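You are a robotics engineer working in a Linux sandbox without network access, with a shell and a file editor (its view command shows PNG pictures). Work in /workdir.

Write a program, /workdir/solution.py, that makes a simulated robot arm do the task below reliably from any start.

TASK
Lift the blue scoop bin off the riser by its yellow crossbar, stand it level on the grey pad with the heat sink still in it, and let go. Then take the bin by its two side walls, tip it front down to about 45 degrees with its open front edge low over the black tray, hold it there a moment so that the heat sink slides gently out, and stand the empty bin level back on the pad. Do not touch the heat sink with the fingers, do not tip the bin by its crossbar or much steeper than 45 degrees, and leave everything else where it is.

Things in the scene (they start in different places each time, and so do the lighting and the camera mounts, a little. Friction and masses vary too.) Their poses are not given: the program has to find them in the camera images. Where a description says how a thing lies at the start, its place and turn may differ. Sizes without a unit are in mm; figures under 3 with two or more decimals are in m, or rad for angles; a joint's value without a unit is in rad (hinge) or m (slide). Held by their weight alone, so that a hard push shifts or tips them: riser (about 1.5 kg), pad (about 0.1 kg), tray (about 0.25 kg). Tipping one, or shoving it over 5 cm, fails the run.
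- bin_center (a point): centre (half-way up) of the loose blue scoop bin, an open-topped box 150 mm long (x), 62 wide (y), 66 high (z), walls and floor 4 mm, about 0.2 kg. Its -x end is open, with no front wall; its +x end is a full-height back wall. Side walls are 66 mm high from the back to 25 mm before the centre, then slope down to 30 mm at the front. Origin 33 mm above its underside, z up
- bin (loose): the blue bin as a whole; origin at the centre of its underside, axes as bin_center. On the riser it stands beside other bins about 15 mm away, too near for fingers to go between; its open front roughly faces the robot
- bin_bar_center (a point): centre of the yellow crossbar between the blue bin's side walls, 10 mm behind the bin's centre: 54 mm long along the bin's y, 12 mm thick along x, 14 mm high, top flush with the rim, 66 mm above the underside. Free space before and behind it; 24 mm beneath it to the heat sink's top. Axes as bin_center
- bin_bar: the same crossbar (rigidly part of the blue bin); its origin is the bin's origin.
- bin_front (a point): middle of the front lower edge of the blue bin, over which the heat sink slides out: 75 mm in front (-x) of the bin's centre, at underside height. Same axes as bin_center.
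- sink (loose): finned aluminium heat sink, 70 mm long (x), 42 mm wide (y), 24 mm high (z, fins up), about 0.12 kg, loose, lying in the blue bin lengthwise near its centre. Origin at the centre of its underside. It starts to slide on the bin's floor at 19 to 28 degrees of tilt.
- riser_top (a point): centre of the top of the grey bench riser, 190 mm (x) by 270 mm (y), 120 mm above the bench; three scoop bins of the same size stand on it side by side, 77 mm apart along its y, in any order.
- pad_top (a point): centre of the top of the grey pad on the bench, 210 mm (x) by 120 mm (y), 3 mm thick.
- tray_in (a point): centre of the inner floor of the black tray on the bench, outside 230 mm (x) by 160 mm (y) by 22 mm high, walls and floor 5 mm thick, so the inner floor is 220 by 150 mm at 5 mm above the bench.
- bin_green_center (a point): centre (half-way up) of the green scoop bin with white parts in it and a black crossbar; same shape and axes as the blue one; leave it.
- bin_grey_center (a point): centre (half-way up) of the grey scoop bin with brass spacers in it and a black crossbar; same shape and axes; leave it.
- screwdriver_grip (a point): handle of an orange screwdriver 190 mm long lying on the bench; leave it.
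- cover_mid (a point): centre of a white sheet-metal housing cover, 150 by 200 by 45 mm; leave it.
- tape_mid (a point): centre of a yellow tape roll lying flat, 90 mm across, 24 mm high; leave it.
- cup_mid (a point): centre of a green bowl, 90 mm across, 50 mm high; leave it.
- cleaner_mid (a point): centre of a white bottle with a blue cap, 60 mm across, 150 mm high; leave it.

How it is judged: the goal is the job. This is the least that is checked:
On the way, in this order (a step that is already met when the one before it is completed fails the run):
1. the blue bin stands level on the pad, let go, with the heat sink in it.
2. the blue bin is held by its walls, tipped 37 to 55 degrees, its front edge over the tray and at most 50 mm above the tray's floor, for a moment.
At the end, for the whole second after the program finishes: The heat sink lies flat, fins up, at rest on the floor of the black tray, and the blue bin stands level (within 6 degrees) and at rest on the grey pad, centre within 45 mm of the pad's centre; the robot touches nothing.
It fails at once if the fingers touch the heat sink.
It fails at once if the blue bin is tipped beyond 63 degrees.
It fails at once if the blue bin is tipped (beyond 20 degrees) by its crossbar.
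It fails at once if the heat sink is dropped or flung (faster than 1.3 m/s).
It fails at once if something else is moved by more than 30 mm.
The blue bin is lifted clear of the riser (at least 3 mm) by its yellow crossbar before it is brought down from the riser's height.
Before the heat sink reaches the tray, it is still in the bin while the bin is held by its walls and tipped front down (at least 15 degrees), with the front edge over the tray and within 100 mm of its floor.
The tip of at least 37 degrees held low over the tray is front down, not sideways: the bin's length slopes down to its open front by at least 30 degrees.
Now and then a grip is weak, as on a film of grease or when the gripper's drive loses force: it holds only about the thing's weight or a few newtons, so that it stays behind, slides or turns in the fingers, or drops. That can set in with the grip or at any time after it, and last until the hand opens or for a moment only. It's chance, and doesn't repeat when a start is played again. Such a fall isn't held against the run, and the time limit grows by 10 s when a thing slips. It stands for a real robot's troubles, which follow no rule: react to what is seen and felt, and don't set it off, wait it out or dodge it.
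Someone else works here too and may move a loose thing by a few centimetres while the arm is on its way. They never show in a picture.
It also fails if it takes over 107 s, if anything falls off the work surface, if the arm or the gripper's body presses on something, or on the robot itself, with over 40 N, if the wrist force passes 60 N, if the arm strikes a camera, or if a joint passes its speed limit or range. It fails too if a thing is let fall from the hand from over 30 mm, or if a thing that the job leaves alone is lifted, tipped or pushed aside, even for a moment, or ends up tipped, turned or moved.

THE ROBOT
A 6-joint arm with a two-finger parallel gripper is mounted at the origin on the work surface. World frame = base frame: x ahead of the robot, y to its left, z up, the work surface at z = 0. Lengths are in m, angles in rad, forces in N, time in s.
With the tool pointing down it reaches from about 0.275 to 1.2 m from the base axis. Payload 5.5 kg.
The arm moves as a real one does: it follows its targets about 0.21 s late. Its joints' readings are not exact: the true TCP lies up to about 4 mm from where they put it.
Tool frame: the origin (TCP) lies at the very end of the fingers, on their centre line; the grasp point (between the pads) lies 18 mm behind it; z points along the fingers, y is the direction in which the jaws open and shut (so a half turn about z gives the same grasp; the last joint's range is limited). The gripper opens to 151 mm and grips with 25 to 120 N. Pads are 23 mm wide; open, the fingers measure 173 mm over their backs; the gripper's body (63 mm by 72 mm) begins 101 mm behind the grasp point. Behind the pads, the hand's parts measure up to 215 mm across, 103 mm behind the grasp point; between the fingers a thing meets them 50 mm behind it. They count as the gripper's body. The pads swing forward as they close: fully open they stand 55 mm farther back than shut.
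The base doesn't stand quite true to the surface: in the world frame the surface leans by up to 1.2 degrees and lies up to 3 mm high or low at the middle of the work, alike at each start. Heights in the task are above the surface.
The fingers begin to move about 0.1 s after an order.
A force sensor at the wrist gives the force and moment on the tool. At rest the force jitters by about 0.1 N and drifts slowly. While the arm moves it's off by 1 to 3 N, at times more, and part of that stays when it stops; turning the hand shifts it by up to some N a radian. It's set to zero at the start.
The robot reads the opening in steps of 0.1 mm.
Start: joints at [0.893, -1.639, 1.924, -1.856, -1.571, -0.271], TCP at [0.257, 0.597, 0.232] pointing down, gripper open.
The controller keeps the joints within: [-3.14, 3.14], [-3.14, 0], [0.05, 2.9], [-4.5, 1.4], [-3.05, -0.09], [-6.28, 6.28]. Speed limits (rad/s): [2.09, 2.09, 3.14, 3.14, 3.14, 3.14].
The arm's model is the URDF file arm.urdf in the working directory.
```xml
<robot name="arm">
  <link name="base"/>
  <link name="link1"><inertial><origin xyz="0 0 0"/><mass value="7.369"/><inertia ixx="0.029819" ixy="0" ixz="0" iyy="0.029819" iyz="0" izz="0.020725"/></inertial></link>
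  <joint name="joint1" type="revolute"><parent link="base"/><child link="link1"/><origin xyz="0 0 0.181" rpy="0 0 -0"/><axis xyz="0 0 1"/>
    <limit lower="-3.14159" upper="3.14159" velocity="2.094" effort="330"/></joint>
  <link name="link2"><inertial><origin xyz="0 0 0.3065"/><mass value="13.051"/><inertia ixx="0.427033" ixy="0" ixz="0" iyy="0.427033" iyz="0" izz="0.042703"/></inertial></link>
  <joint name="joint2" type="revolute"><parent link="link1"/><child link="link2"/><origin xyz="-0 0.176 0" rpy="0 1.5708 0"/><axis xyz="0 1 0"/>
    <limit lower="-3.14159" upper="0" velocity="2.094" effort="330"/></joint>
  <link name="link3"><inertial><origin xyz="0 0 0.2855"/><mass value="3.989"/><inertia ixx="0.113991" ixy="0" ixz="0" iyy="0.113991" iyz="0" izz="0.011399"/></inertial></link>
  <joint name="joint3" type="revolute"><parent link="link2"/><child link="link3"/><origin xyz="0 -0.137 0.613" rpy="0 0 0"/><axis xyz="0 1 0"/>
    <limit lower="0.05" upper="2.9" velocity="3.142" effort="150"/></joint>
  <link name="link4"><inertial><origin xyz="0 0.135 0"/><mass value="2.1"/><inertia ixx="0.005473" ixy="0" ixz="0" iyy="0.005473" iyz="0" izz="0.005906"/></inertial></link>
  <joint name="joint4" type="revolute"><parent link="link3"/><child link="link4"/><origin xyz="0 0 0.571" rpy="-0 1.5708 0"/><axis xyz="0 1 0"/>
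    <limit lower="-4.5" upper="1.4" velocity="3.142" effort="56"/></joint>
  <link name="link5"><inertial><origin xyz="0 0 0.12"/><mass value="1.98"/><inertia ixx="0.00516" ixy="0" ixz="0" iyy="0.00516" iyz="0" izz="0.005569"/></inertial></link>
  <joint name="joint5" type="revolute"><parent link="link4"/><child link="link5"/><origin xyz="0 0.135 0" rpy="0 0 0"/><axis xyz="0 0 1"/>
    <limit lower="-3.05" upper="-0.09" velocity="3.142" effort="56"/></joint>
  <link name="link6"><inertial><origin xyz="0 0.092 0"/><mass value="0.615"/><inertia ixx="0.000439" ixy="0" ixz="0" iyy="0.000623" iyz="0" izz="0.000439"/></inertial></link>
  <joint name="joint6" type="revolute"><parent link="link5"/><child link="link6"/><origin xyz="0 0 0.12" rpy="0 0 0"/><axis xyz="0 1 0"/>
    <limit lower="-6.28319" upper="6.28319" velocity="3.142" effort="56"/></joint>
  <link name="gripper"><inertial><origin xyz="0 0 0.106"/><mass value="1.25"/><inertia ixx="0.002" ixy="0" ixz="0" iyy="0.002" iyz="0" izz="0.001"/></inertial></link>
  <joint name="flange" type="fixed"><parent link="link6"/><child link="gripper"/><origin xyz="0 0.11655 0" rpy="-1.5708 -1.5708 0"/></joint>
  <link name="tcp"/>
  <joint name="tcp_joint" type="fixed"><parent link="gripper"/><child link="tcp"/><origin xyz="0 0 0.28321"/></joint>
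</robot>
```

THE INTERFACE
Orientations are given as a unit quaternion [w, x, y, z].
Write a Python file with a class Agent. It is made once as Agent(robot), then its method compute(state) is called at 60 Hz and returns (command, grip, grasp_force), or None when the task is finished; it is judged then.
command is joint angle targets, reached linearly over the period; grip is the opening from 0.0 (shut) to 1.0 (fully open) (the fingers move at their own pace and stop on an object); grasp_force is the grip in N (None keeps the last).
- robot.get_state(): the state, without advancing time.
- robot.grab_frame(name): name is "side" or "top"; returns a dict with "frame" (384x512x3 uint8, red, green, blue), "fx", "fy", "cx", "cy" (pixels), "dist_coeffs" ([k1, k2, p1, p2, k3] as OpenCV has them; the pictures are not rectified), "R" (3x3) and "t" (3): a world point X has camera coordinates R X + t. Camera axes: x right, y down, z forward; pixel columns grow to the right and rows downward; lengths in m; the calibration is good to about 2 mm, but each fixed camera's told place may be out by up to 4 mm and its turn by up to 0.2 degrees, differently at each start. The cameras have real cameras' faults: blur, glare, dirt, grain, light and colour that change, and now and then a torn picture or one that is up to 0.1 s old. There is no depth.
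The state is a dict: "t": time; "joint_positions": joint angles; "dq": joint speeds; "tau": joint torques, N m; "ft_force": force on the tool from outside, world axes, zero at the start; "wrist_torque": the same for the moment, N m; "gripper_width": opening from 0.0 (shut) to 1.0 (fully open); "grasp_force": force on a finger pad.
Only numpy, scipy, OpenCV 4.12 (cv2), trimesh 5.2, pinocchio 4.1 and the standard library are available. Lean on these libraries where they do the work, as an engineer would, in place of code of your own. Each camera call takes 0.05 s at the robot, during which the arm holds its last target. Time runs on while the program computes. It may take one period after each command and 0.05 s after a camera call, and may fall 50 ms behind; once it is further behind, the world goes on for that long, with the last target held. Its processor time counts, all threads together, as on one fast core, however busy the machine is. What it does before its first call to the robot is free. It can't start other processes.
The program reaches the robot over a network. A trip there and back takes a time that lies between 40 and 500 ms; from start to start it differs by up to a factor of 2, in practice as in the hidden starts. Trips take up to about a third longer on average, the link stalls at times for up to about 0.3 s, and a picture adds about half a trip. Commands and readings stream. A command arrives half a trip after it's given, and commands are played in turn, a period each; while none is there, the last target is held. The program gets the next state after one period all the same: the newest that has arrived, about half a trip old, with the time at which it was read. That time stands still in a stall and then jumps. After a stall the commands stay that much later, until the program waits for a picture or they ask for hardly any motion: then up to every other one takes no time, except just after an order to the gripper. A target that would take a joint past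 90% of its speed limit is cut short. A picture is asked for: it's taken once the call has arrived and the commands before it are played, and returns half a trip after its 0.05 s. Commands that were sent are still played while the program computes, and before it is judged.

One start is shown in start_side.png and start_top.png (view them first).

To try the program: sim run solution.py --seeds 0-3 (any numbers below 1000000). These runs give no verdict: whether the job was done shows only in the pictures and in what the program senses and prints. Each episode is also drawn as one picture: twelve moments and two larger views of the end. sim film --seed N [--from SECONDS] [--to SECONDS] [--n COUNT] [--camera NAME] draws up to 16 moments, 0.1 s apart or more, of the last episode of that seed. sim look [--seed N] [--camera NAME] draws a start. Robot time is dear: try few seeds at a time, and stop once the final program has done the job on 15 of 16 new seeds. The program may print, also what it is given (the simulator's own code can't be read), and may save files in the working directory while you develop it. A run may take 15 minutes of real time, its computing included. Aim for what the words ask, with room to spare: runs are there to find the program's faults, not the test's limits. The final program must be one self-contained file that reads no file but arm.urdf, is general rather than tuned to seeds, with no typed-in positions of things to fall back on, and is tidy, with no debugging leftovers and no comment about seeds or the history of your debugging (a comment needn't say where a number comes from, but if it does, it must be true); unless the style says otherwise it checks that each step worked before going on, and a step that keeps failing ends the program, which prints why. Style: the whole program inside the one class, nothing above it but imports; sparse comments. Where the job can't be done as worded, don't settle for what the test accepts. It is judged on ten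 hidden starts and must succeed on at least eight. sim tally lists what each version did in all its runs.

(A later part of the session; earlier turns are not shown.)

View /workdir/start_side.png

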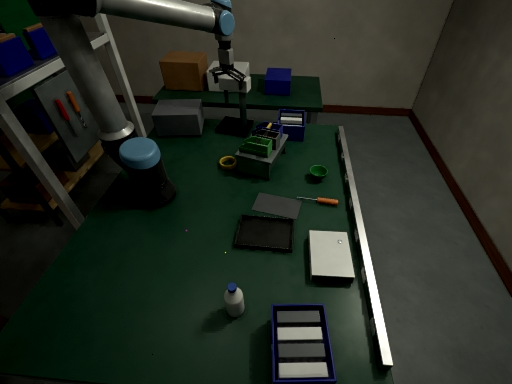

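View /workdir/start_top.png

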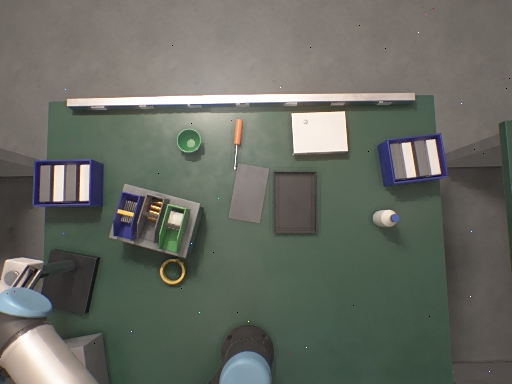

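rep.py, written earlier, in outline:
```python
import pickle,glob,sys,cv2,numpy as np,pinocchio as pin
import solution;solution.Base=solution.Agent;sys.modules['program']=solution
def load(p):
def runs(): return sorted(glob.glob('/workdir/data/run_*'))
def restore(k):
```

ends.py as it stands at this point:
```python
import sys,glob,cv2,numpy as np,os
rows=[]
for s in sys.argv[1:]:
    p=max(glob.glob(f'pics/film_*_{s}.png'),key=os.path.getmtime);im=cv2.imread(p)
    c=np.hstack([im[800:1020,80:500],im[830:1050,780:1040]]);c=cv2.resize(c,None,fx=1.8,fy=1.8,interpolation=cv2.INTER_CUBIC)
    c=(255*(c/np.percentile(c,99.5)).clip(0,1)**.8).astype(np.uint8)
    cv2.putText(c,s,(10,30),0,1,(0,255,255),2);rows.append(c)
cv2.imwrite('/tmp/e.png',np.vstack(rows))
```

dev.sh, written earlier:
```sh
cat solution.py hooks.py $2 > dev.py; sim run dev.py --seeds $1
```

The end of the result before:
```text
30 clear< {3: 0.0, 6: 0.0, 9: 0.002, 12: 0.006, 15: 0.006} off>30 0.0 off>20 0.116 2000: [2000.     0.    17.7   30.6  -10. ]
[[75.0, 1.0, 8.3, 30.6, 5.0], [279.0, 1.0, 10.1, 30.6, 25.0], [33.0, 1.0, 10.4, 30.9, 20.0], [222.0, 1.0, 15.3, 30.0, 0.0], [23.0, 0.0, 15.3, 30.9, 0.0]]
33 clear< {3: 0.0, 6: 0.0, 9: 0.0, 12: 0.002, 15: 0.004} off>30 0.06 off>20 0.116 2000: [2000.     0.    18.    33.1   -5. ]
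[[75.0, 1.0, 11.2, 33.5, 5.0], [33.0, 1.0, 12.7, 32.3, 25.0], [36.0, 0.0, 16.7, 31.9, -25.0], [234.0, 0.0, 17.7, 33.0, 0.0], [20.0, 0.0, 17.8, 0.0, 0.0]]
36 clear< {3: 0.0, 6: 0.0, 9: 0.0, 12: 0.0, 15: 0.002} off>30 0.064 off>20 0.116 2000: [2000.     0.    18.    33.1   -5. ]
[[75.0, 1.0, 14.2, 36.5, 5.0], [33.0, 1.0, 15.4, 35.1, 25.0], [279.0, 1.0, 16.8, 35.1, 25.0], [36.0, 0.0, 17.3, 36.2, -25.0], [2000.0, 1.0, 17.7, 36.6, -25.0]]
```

```bash
cd /workdir && sh dev.sh 2000 && cat > dv.py <<'E'
from rep import *
L,K,S=load(runs()[int(sys.argv[1])]);t=[]
for k in (K[0],K[-1]):
    a,vs=restore(K[-1]);b,v0=restore(k) if k is not K[0] else (a,vs)
    if k is K[-1]: a.views=vs;a.find_bin(vs)
    im=tile(a,vs[0],k['shots'][0],[(a.bin,(255,255,255))]*(k is K[-1]),a.pad.act(np.array([.05,0,0])),R=60,Z=6)
    o=a.project(vs[0].P,a.pad.act(np.array([.05,0,0]))).round()-60
    for p in (a.project(vs[0].P,a.placed(a.driver,[(x,0,.012) for x in np.linspace(-.048,.142,6)]))-o+.5)*6-.5: cv2.circle(im,p.astype(int).tolist(),2,(0,0,255),-1)
    t.append(im)
cv2.imwrite('/tmp/a.png',np.hstack(t))
for T in(a.bin,a.free_spot()):
    print((1e3*a.placed(T.inverse()*a.driver,[(x,0,0) for x in(-.048,.048,.142)])).round(),a.pad.actInv(T).translation,np.degrees(a.yaw(a.pad.actInv(T))))
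E
OMP_NUM_THREADS=1 python dv.py -1
```

View /tmp/a.png

```text
seed 2000: ran (52.73 s, 1.27 s of it while the program computed)
  peaks (forces smoothed over 0.04 s; joint_speed as a share of its limit): {'wrist_N': 11.58, 'joint_speed': 0.41}; upsets: ['pad was moved 18 mm at 9.7 s']
  printed:
    /workdir/data/run_1799223839314996844.pkl
       bin moved [0.1 0.9 0. ] yaw 0.4 tilt 0.0 on pad [-101.  332.  120.]
      7.5 s  holding the bin by its bar
     11.2 s  the pad has moved 16 mm
       touch z 3.1
       bin moved [ 0.8 -1.2  0. ] yaw -0.4 tilt 0.0 on pad [ -5. -31.   3.]
     25.7 s  holding the bin by its walls
       side shift [-0.4 -0.1] [0.1 0.4]
     34.4 s  tipped to 45 degrees
       touch z 3.4
       bin moved [ 0.1 -2.1  0. ] yaw -0.6 tilt 0.0 on pad [ -6. -32.   3.]
       tray [0.68 0.9 ] [0.09 0.15] in bin False
     50.1 s  done: the heat sink is in the tray and the bin is on the pad
seed 2000 drawn, picture: /workdir/pics/film_41_2000.png
1 run
[[205.  44.  -3.]
 [109.  41.  -3.]
 [ 15.  38.  -3.]] [-0.006 -0.032  0.003] -5.561304003787814
[[205.  40.  -3.]
 [109.  38.  -3.]
 [ 15.  36.  -3.]] [-0.006 -0.03   0.003] -5.0
```

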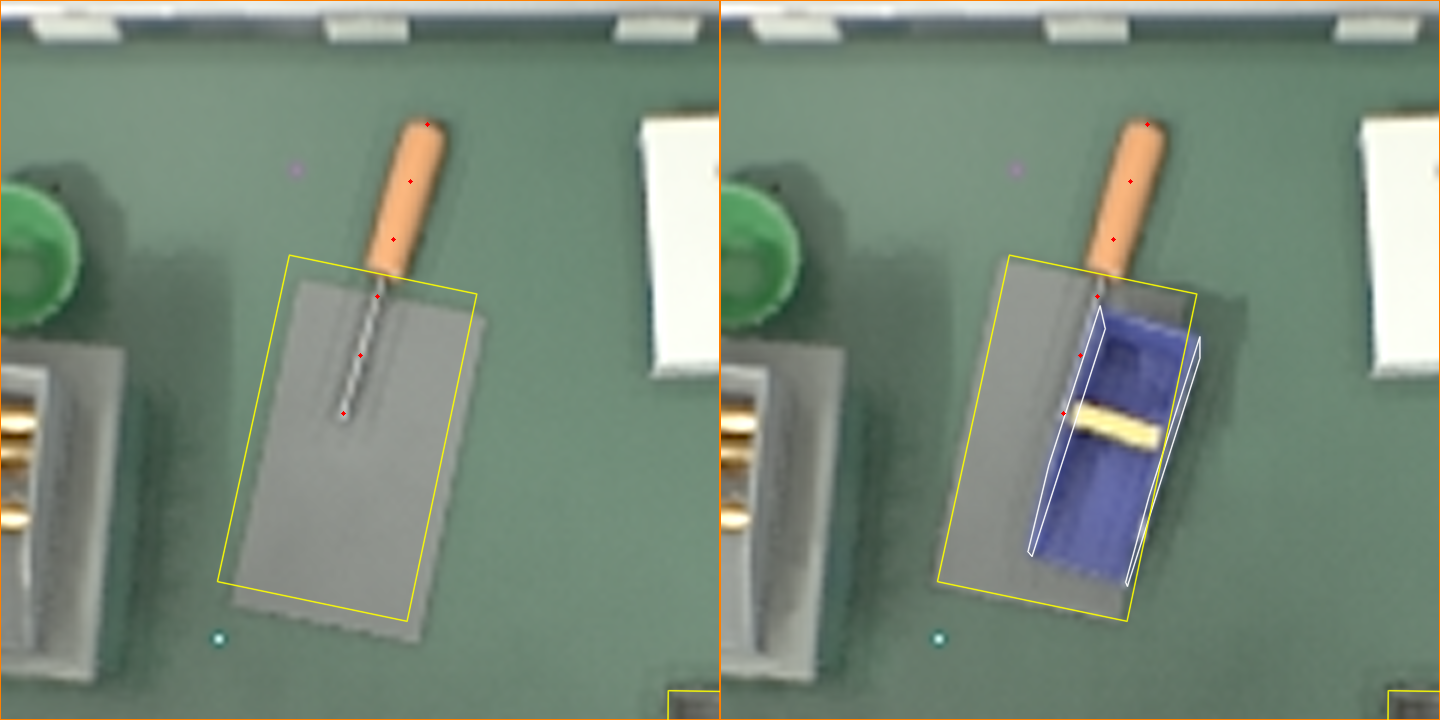

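```bash
cd /workdir && sim run solution.py --seeds 2004-2007 && python ends.py 2004 2005 2006 2007
```

View /tmp/e.png

```text
seed 2004: ran (55.09 s, 1.42 s of it while the program computed)
  peaks (forces smoothed over 0.04 s; joint_speed as a share of its limit): {'wrist_N': 13.01, 'joint_speed': 0.41}; upsets: ['pad was moved 35 mm at 10.2 s']
  printed:
      8.1 s  holding the bin by its bar
     11.5 s  the pad has moved 22 mm
     27.0 s  holding the bin by its walls
     30.3 s  the pad has moved 13 mm
     36.2 s  tipped to 45 degrees
     52.2 s  done: the heat sink is in the tray and the bin is on the pad
seed 2005: ran (68.67 s, 2.03 s of it while the program computed)
  peaks (forces smoothed over 0.04 s; joint_speed as a share of its limit): {'wrist_N': 12.38, 'joint_speed': 0.45}; upsets: ['pad was moved 27 mm at 11.2 s']
  printed:
      8.2 s  holding the bin by its bar
     11.8 s  the pad has moved 28 mm
     26.1 s  holding the bin by its walls
     27.6 s  the bin slipped out of the fingers
     41.6 s  holding the bin by its walls
     50.5 s  tipped to 45 degrees
     65.9 s  done: the heat sink is in the tray and the bin is on the pad
seed 2006: ran (58.92 s, 1.64 s of it while the program computed)
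  peaks (forces smoothed over 0.04 s; joint_speed as a share of its limit): {'wrist_N': 12.04, 'joint_speed': 0.4}; upsets: ['pad was moved 24 mm at 11.0 s']
  printed:
      8.5 s  holding the bin by its bar
     12.0 s  the pad has moved 23 mm
     28.6 s  holding the bin by its walls
     38.3 s  tipped to 45 degrees
     55.9 s  done: the heat sink is in the tray and the bin is on the pad
seed 2007: ran (54.05 s, 1.32 s of it while the program computed)
  peaks (forces smoothed over 0.04 s; joint_speed as a share of its limit): {'wrist_N': 13.51, 'joint_speed': 0.46}; upsets: ['pad was moved 34 mm at 11.0 s']
  printed:
      8.3 s  holding the bin by its bar
     12.0 s  the pad has moved 34 mm
     26.9 s  holding the bin by its walls
     35.7 s  tipped to 45 degrees
     51.4 s  done: the heat sink is in the tray and the bin is on the pad
seed 2004 drawn, picture: /workdir/pics/film_45_2004.png
seed 2005 drawn, picture: /workdir/pics/film_45_2005.png
seed 2006 drawn, picture: /workdir/pics/film_45_2006.png
seed 2007 drawn, picture: /workdir/pics/film_45_2007.png
4 run
```

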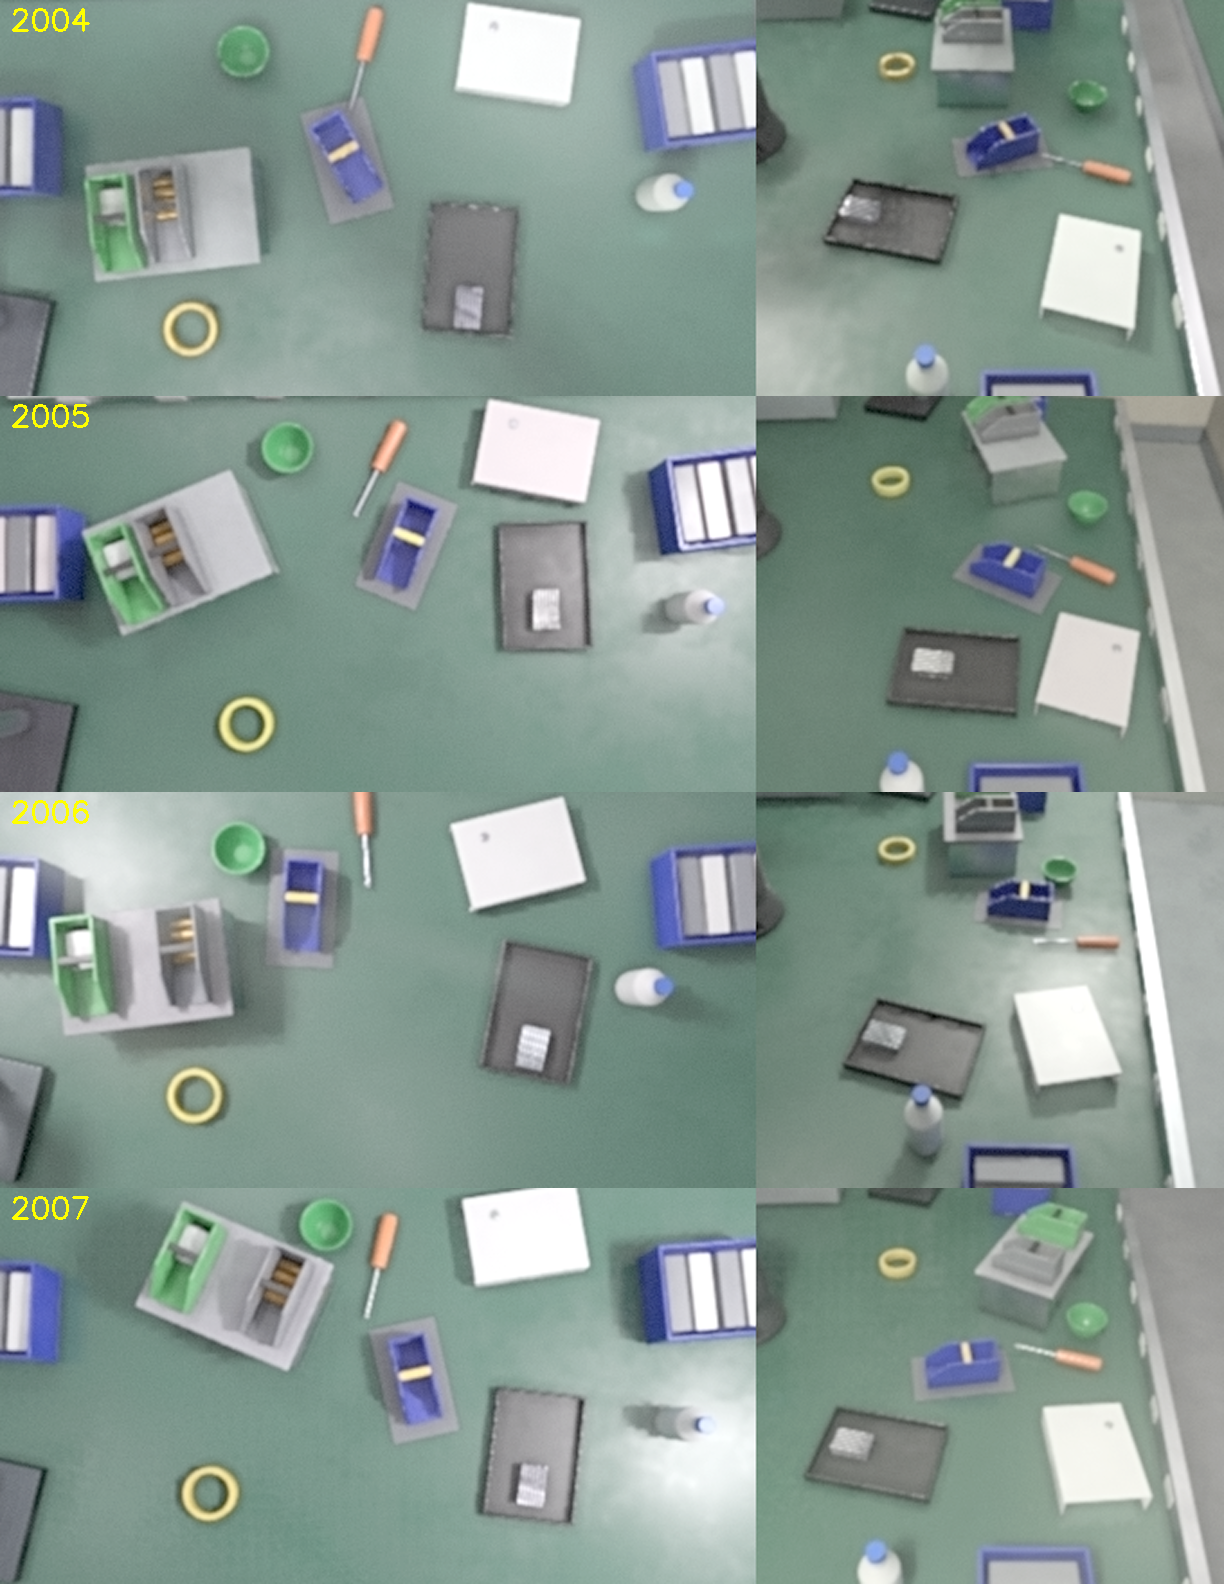

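```bash
cd /workdir && sim film --seed 2004 --from 33.5 --to 39 --n 12 --camera side; python -c "
import cv2,numpy as np
b=cv2.imread('pics/film_45_2004.png')
f=lambda m:cv2.resize(m,None,fx=8,fy=8,interpolation=cv2.INTER_CUBIC)
m=np.hstack([f(b[905:995,300:380]),f(b[905:995,805:905])]);cv2.imwrite('/tmp/a.png',(255*(m/m.max())**.8).astype(np.uint8))"
```

View /tmp/a.png

```text
picture: /workdir/pics/part_3_2004.png
```

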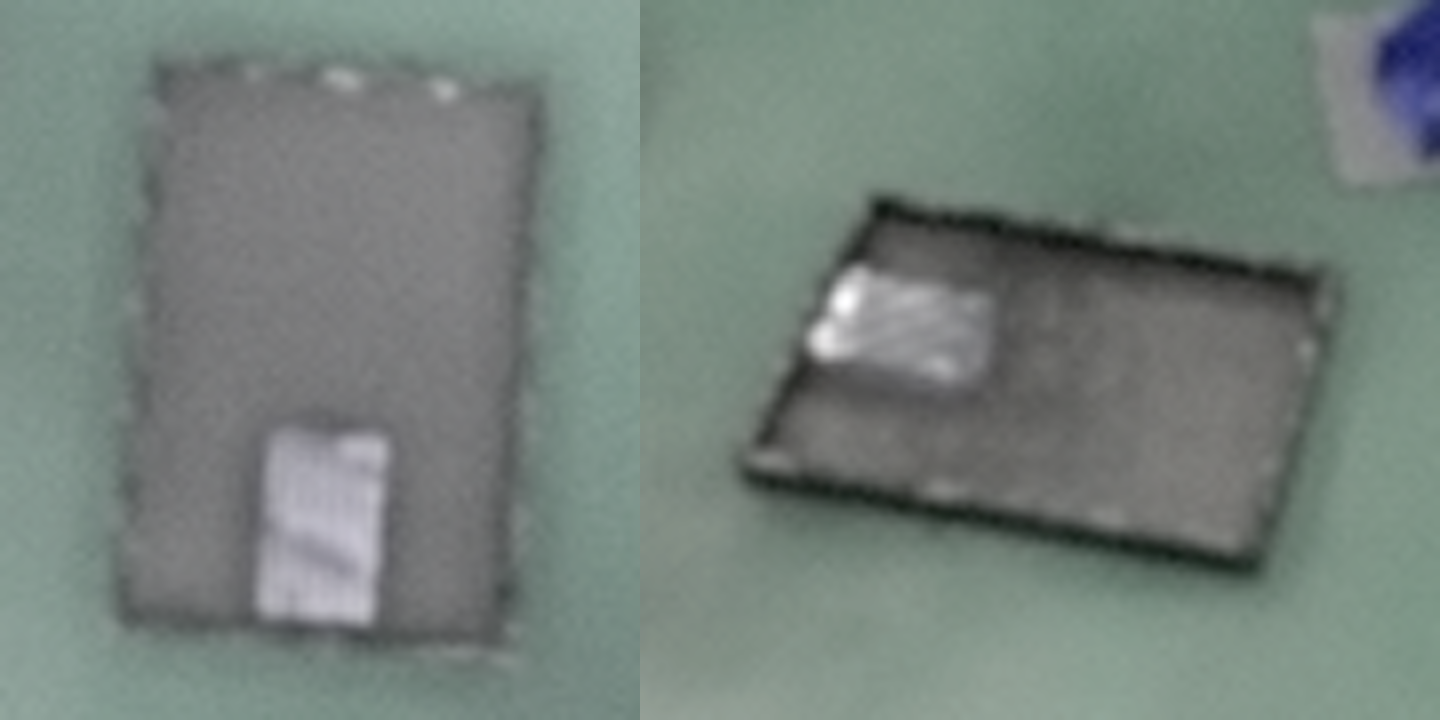

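```bash
cd /workdir && sim run solution.py --seeds 2008-2011 && python ends.py 2008 2009 2010 2011
```

View /tmp/e.png

```text
seed 2008: ran (52.93 s, 1.48 s of it while the program computed)
  peaks (forces smoothed over 0.04 s; joint_speed as a share of its limit): {'wrist_N': 11.18, 'joint_speed': 0.47}
  printed:
      7.4 s  holding the bin by its bar
     23.9 s  holding the bin by its walls
     33.1 s  tipped to 45 degrees
     39.1 s  the pad has moved 14 mm
     50.3 s  done: the heat sink is in the tray and the bin is on the pad
seed 2009: ran (56.66 s, 1.47 s of it while the program computed)
  peaks (forces smoothed over 0.04 s; joint_speed as a share of its limit): {'wrist_N': 11.75, 'joint_speed': 0.51}; upsets: ['pad was moved 31 mm at 6.9 s']
  printed:
      8.8 s  holding the bin by its bar
     12.1 s  the pad has moved 31 mm
     29.0 s  holding the bin by its walls
     38.3 s  tipped to 45 degrees
     53.5 s  done: the heat sink is in the tray and the bin is on the pad
seed 2010: ran (50.28 s, 1.25 s of it while the program computed)
  peaks (forces smoothed over 0.04 s; joint_speed as a share of its limit): {'wrist_N': 11.55, 'joint_speed': 0.4}
  printed:
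      7.8 s  holding the bin by its bar
     24.5 s  holding the bin by its walls
     33.5 s  tipped to 45 degrees
     47.5 s  done: the heat sink is in the tray and the bin is on the pad
seed 2011: ran (58.86 s, 1.43 s of it while the program computed)
  peaks (forces smoothed over 0.04 s; joint_speed as a share of its limit): {'wrist_N': 15.81, 'joint_speed': 0.52}; upsets: ['pad was moved 30 mm at 11.8 s']
  printed:
      8.6 s  holding the bin by its bar
     12.4 s  the pad has moved 33 mm
     29.3 s  holding the bin by its walls
     38.9 s  tipped to 45 degrees
     44.9 s  the tray has moved 12 mm
     55.8 s  done: the heat sink is in the tray and the bin is on the pad
seed 2008 drawn, picture: /workdir/pics/film_49_2008.png
seed 2009 drawn, picture: /workdir/pics/film_49_2009.png
seed 2010 drawn, picture: /workdir/pics/film_49_2010.png
seed 2011 drawn, picture: /workdir/pics/film_49_2011.png
4 run
```

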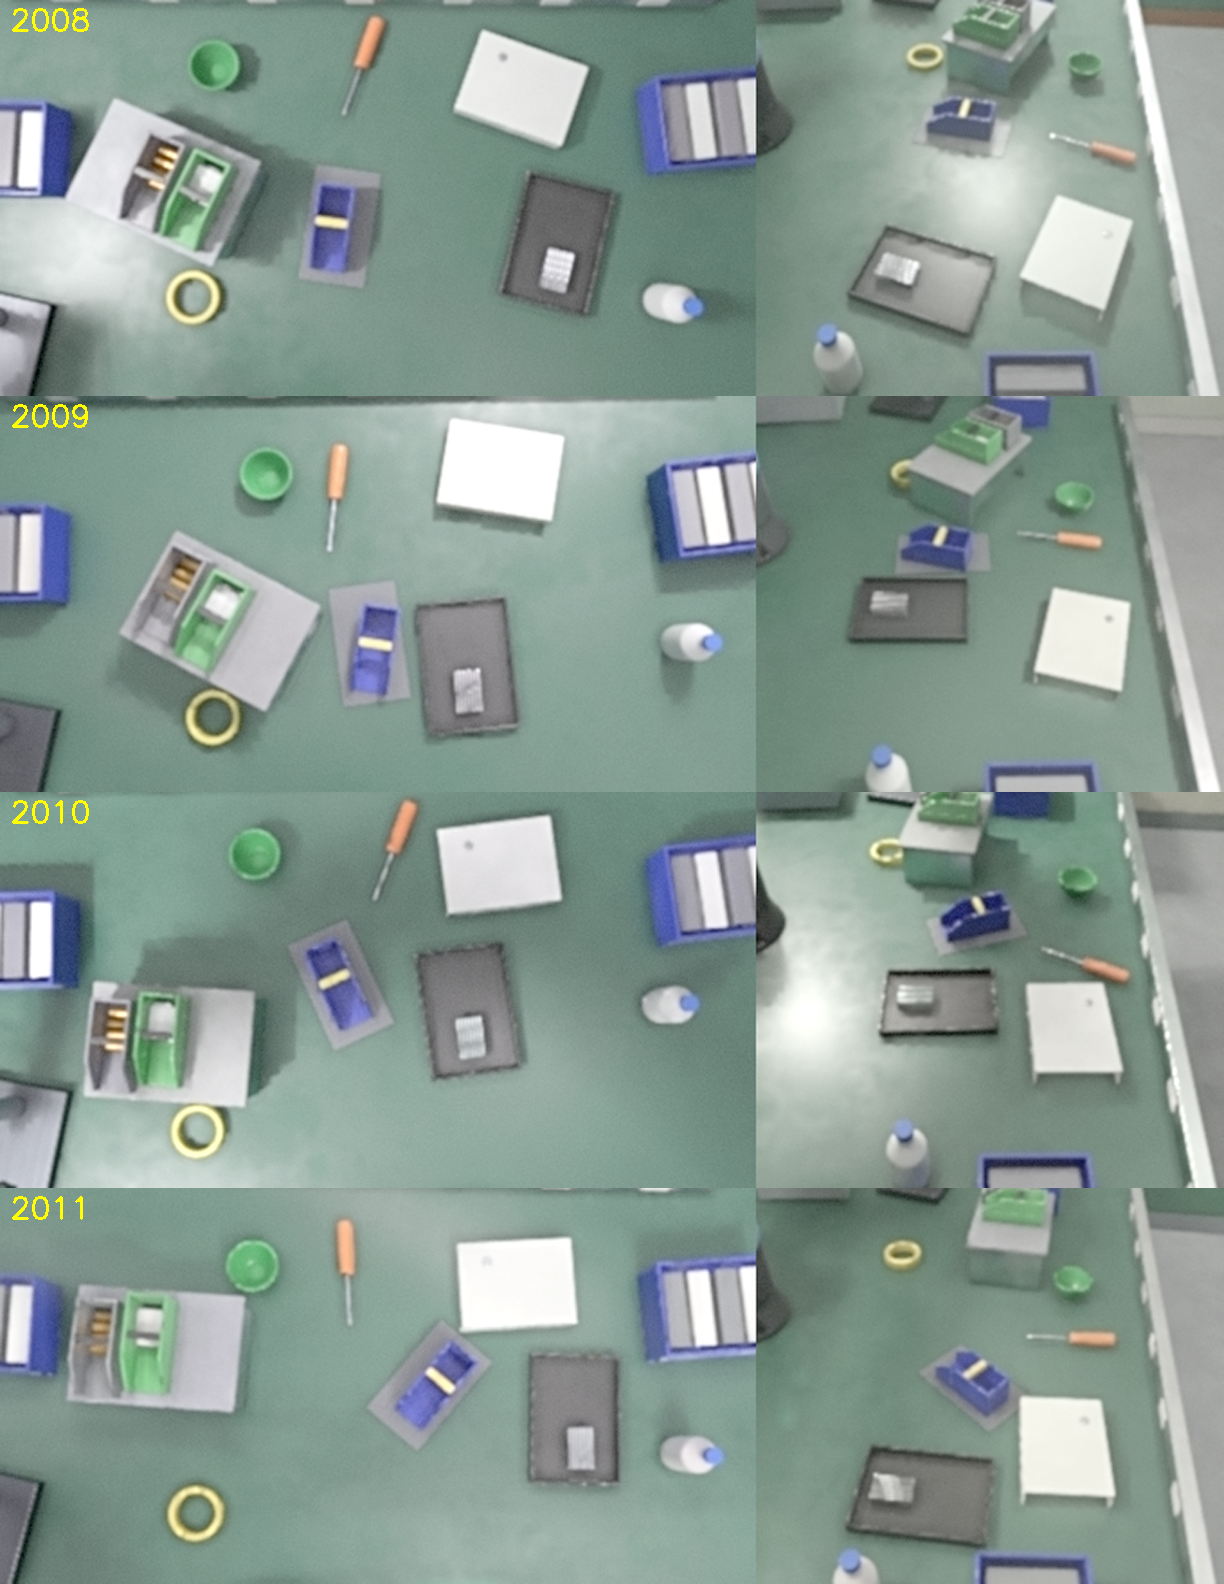

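```bash
cd /workdir && python -c "
import cv2,numpy as np
R=[]
for s in(2008,2011):
    b=cv2.imread(f'pics/film_49_{s}.png');A=b[:225,:300];B=b[450:675,900:1200]
    f=lambda m:cv2.resize(m[85:185,100:220],None,fx=4,fy=4,interpolation=cv2.INTER_CUBIC)
    g=lambda m:cv2.cvtColor(f(m),6)
    R.append(np.hstack([f(A),f(B),np.dstack([g(A),g(B),g(A)])]))
cv2.imwrite('/tmp/a.png',np.vstack(R))"; sim tally | tail -2
```

View /tmp/a.png

```bash
cd /workdir && sim run solution.py --seeds 2012-2015 && python ends.py 2012 2013 2014 2015; sim tally | tail -2
```

View /tmp/e.png

```text
version 20, solution.py as it stands: 12 runs, on seeds 2000-2011; peak wrist force 17 N, highest fall 5 mm, largest shift of a thing to be left alone 0 mm
version 21, dev.py: 1 runs, on seeds 2000; peak wrist force 12 N, highest fall 5 mm, largest shift of a thing to be left alone 0 mm
```

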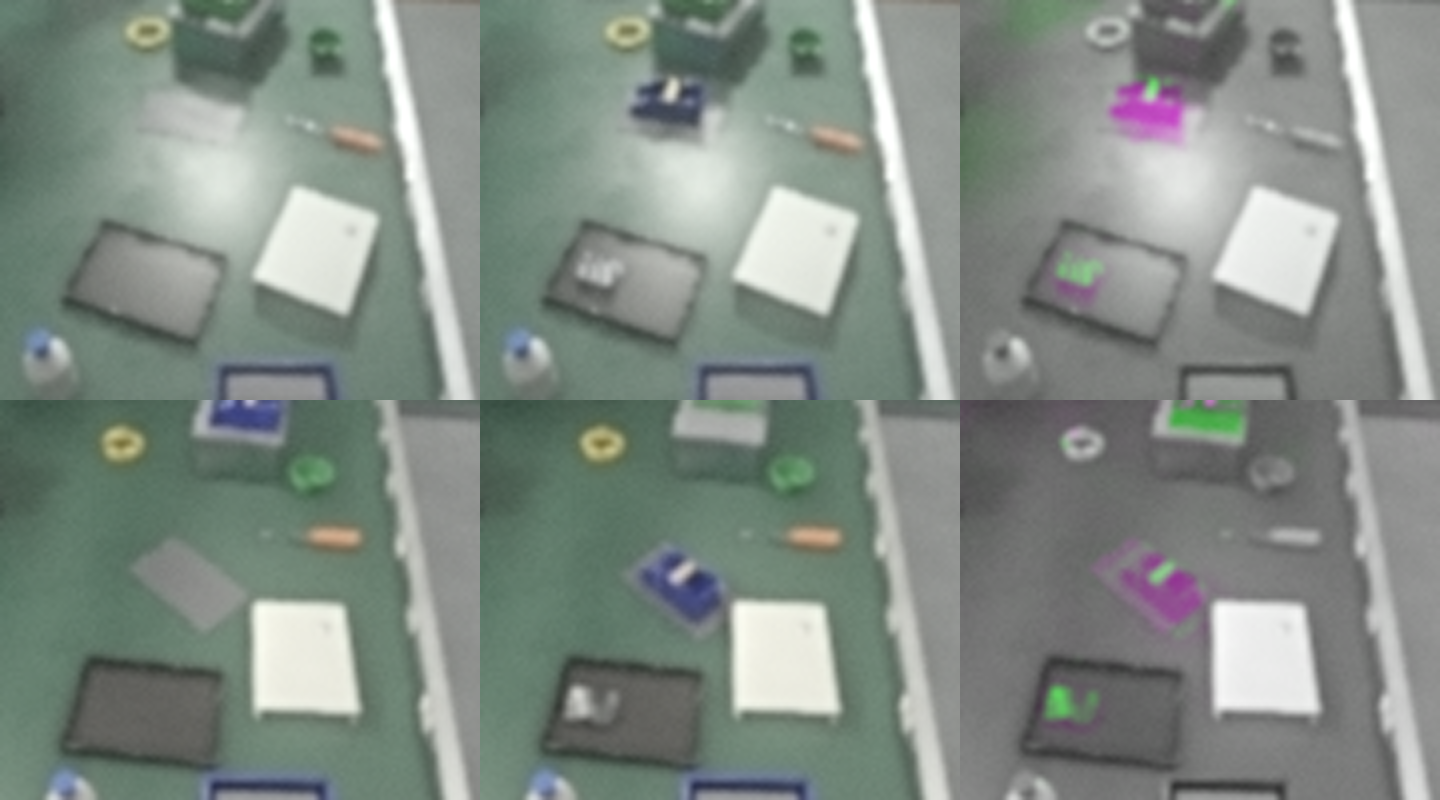

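```text
seed 2012: ran (57.05 s, 1.25 s of it while the program computed)
  peaks (forces smoothed over 0.04 s; joint_speed as a share of its limit): {'wrist_N': 17.28, 'joint_speed': 0.46}
  printed:
      8.8 s  holding the bin by its bar
     27.3 s  holding the bin by its walls
     37.3 s  tipped to 45 degrees
     53.9 s  done: the heat sink is in the tray and the bin is on the pad
seed 2013: ran (57.73 s, 1.27 s of it while the program computed)
  peaks (forces smoothed over 0.04 s; joint_speed as a share of its limit): {'wrist_N': 15.28, 'joint_speed': 0.45}; upsets: ['pad was moved 24 mm at 7.6 s']
  printed:
      9.2 s  holding the bin by its bar
     12.5 s  the pad has moved 23 mm
     28.1 s  holding the bin by its walls
     38.0 s  tipped to 45 degrees
     54.6 s  done: the heat sink is in the tray and the bin is on the pad
seed 2014: ran (52.58 s, 1.47 s of it while the program computed)
  peaks (forces smoothed over 0.04 s; joint_speed as a share of its limit): {'wrist_N': 18.13, 'joint_speed': 0.54}; upsets: ['pad was moved 28 mm at 11.1 s']
  printed:
      8.5 s  holding the bin by its bar
     12.0 s  the pad has moved 25 mm
     26.7 s  holding the bin by its walls
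     35.2 s  tipped to 45 degrees
     49.9 s  done: the heat sink is in the tray and the bin is on the pad
seed 2015: ran (53.97 s, 1.46 s of it while the program computed)
  peaks (forces smoothed over 0.04 s; joint_speed as a share of its limit): {'wrist_N': 10.49, 'joint_speed': 0.43}; upsets: ['pad was moved 31 mm at 10.7 s']
  printed:
      7.4 s  holding the bin by its bar
     11.5 s  the pad has moved 36 mm
     27.7 s  holding the bin by its walls
     36.3 s  tipped to 45 degrees
     42.0 s  the tray has moved 11 mm
     51.3 s  done: the heat sink is in the tray and the bin is on the pad
seed 2012 drawn, picture: /workdir/pics/film_53_2012.png
seed 2013 drawn, picture: /workdir/pics/film_53_2013.png
seed 2014 drawn, picture: /workdir/pics/film_53_2014.png
seed 2015 drawn, picture: /workdir/pics/film_53_2015.png
4 run
version 20, solution.py as it stands: 16 runs, on seeds 2000-2015; peak wrist force 18 N, highest fall 5 mm, largest shift of a thing to be left alone 0 mm
version 21, dev.py: 1 runs, on seeds 2000; peak wrist force 12 N, highest fall 5 mm, largest shift of a thing to be left alone 0 mm
```

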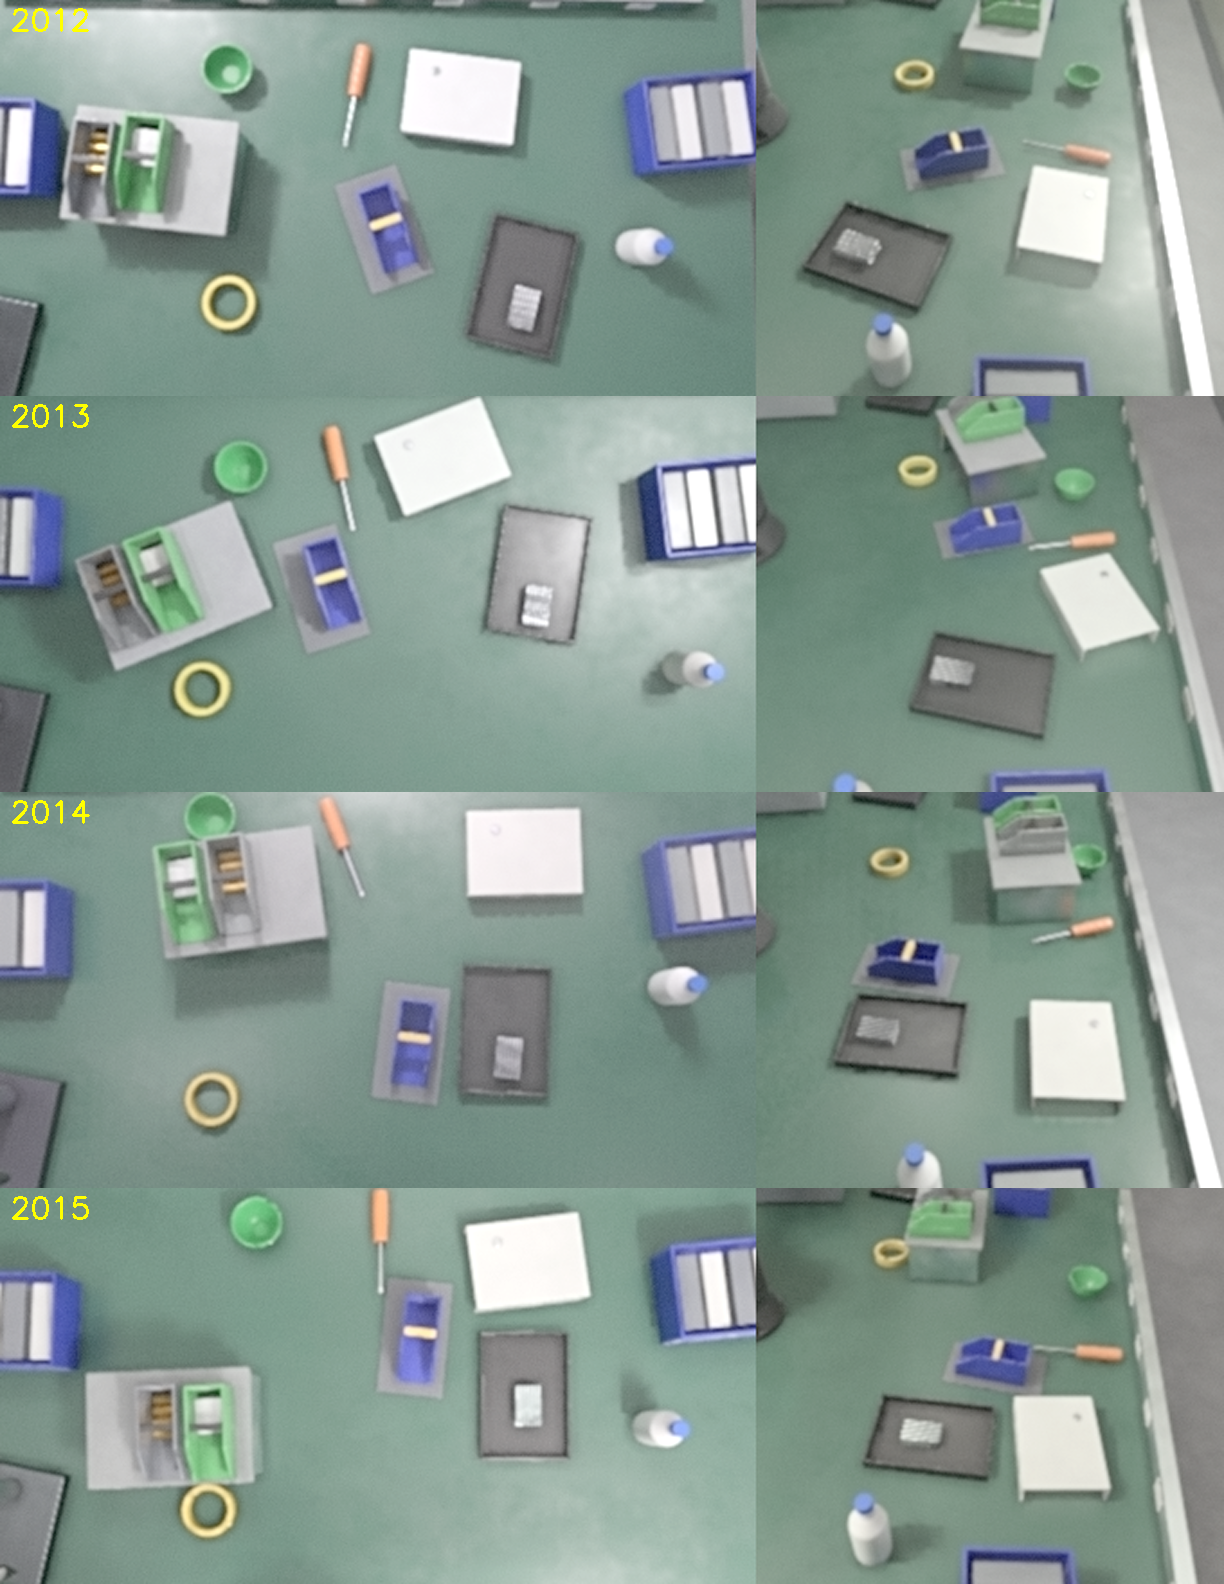

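```bash
cd /workdir && python -c "
import cv2,numpy as np
b=cv2.imread('pics/film_53_2015.png');A=b[:225,:300];B=b[450:675,900:1200]
f=lambda m:cv2.resize(m[85:185,100:220],None,fx=4,fy=4,interpolation=cv2.INTER_CUBIC)
g=lambda m:cv2.cvtColor(f(m),6)
cv2.imwrite('/tmp/a.png',np.hstack([f(A),f(B),np.dstack([g(A),g(B),g(A)])]))"; grep -n -i "seed\|debug\|open(\|imwrite" solution.py; wc -l solution.py; sim tally | head -3
```

View /tmp/a.png

```text
870 solution.py
versions 1-9: 23 runs
version 10, dev101.py: 1 runs, on seeds 101; peak wrist force 10 N, highest fall 8 mm, largest shift of a thing to be left alone 0 mm
version 11, dev103.py: 1 runs, on seeds 103; peak wrist force 10 N, highest fall 21 mm, largest shift of a thing to be left alone 0 mm
```

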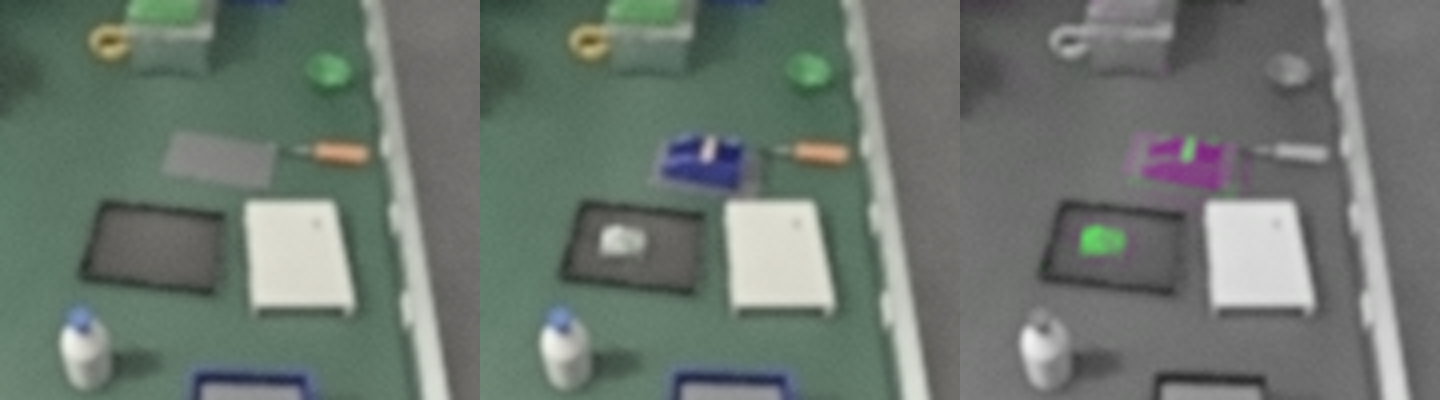

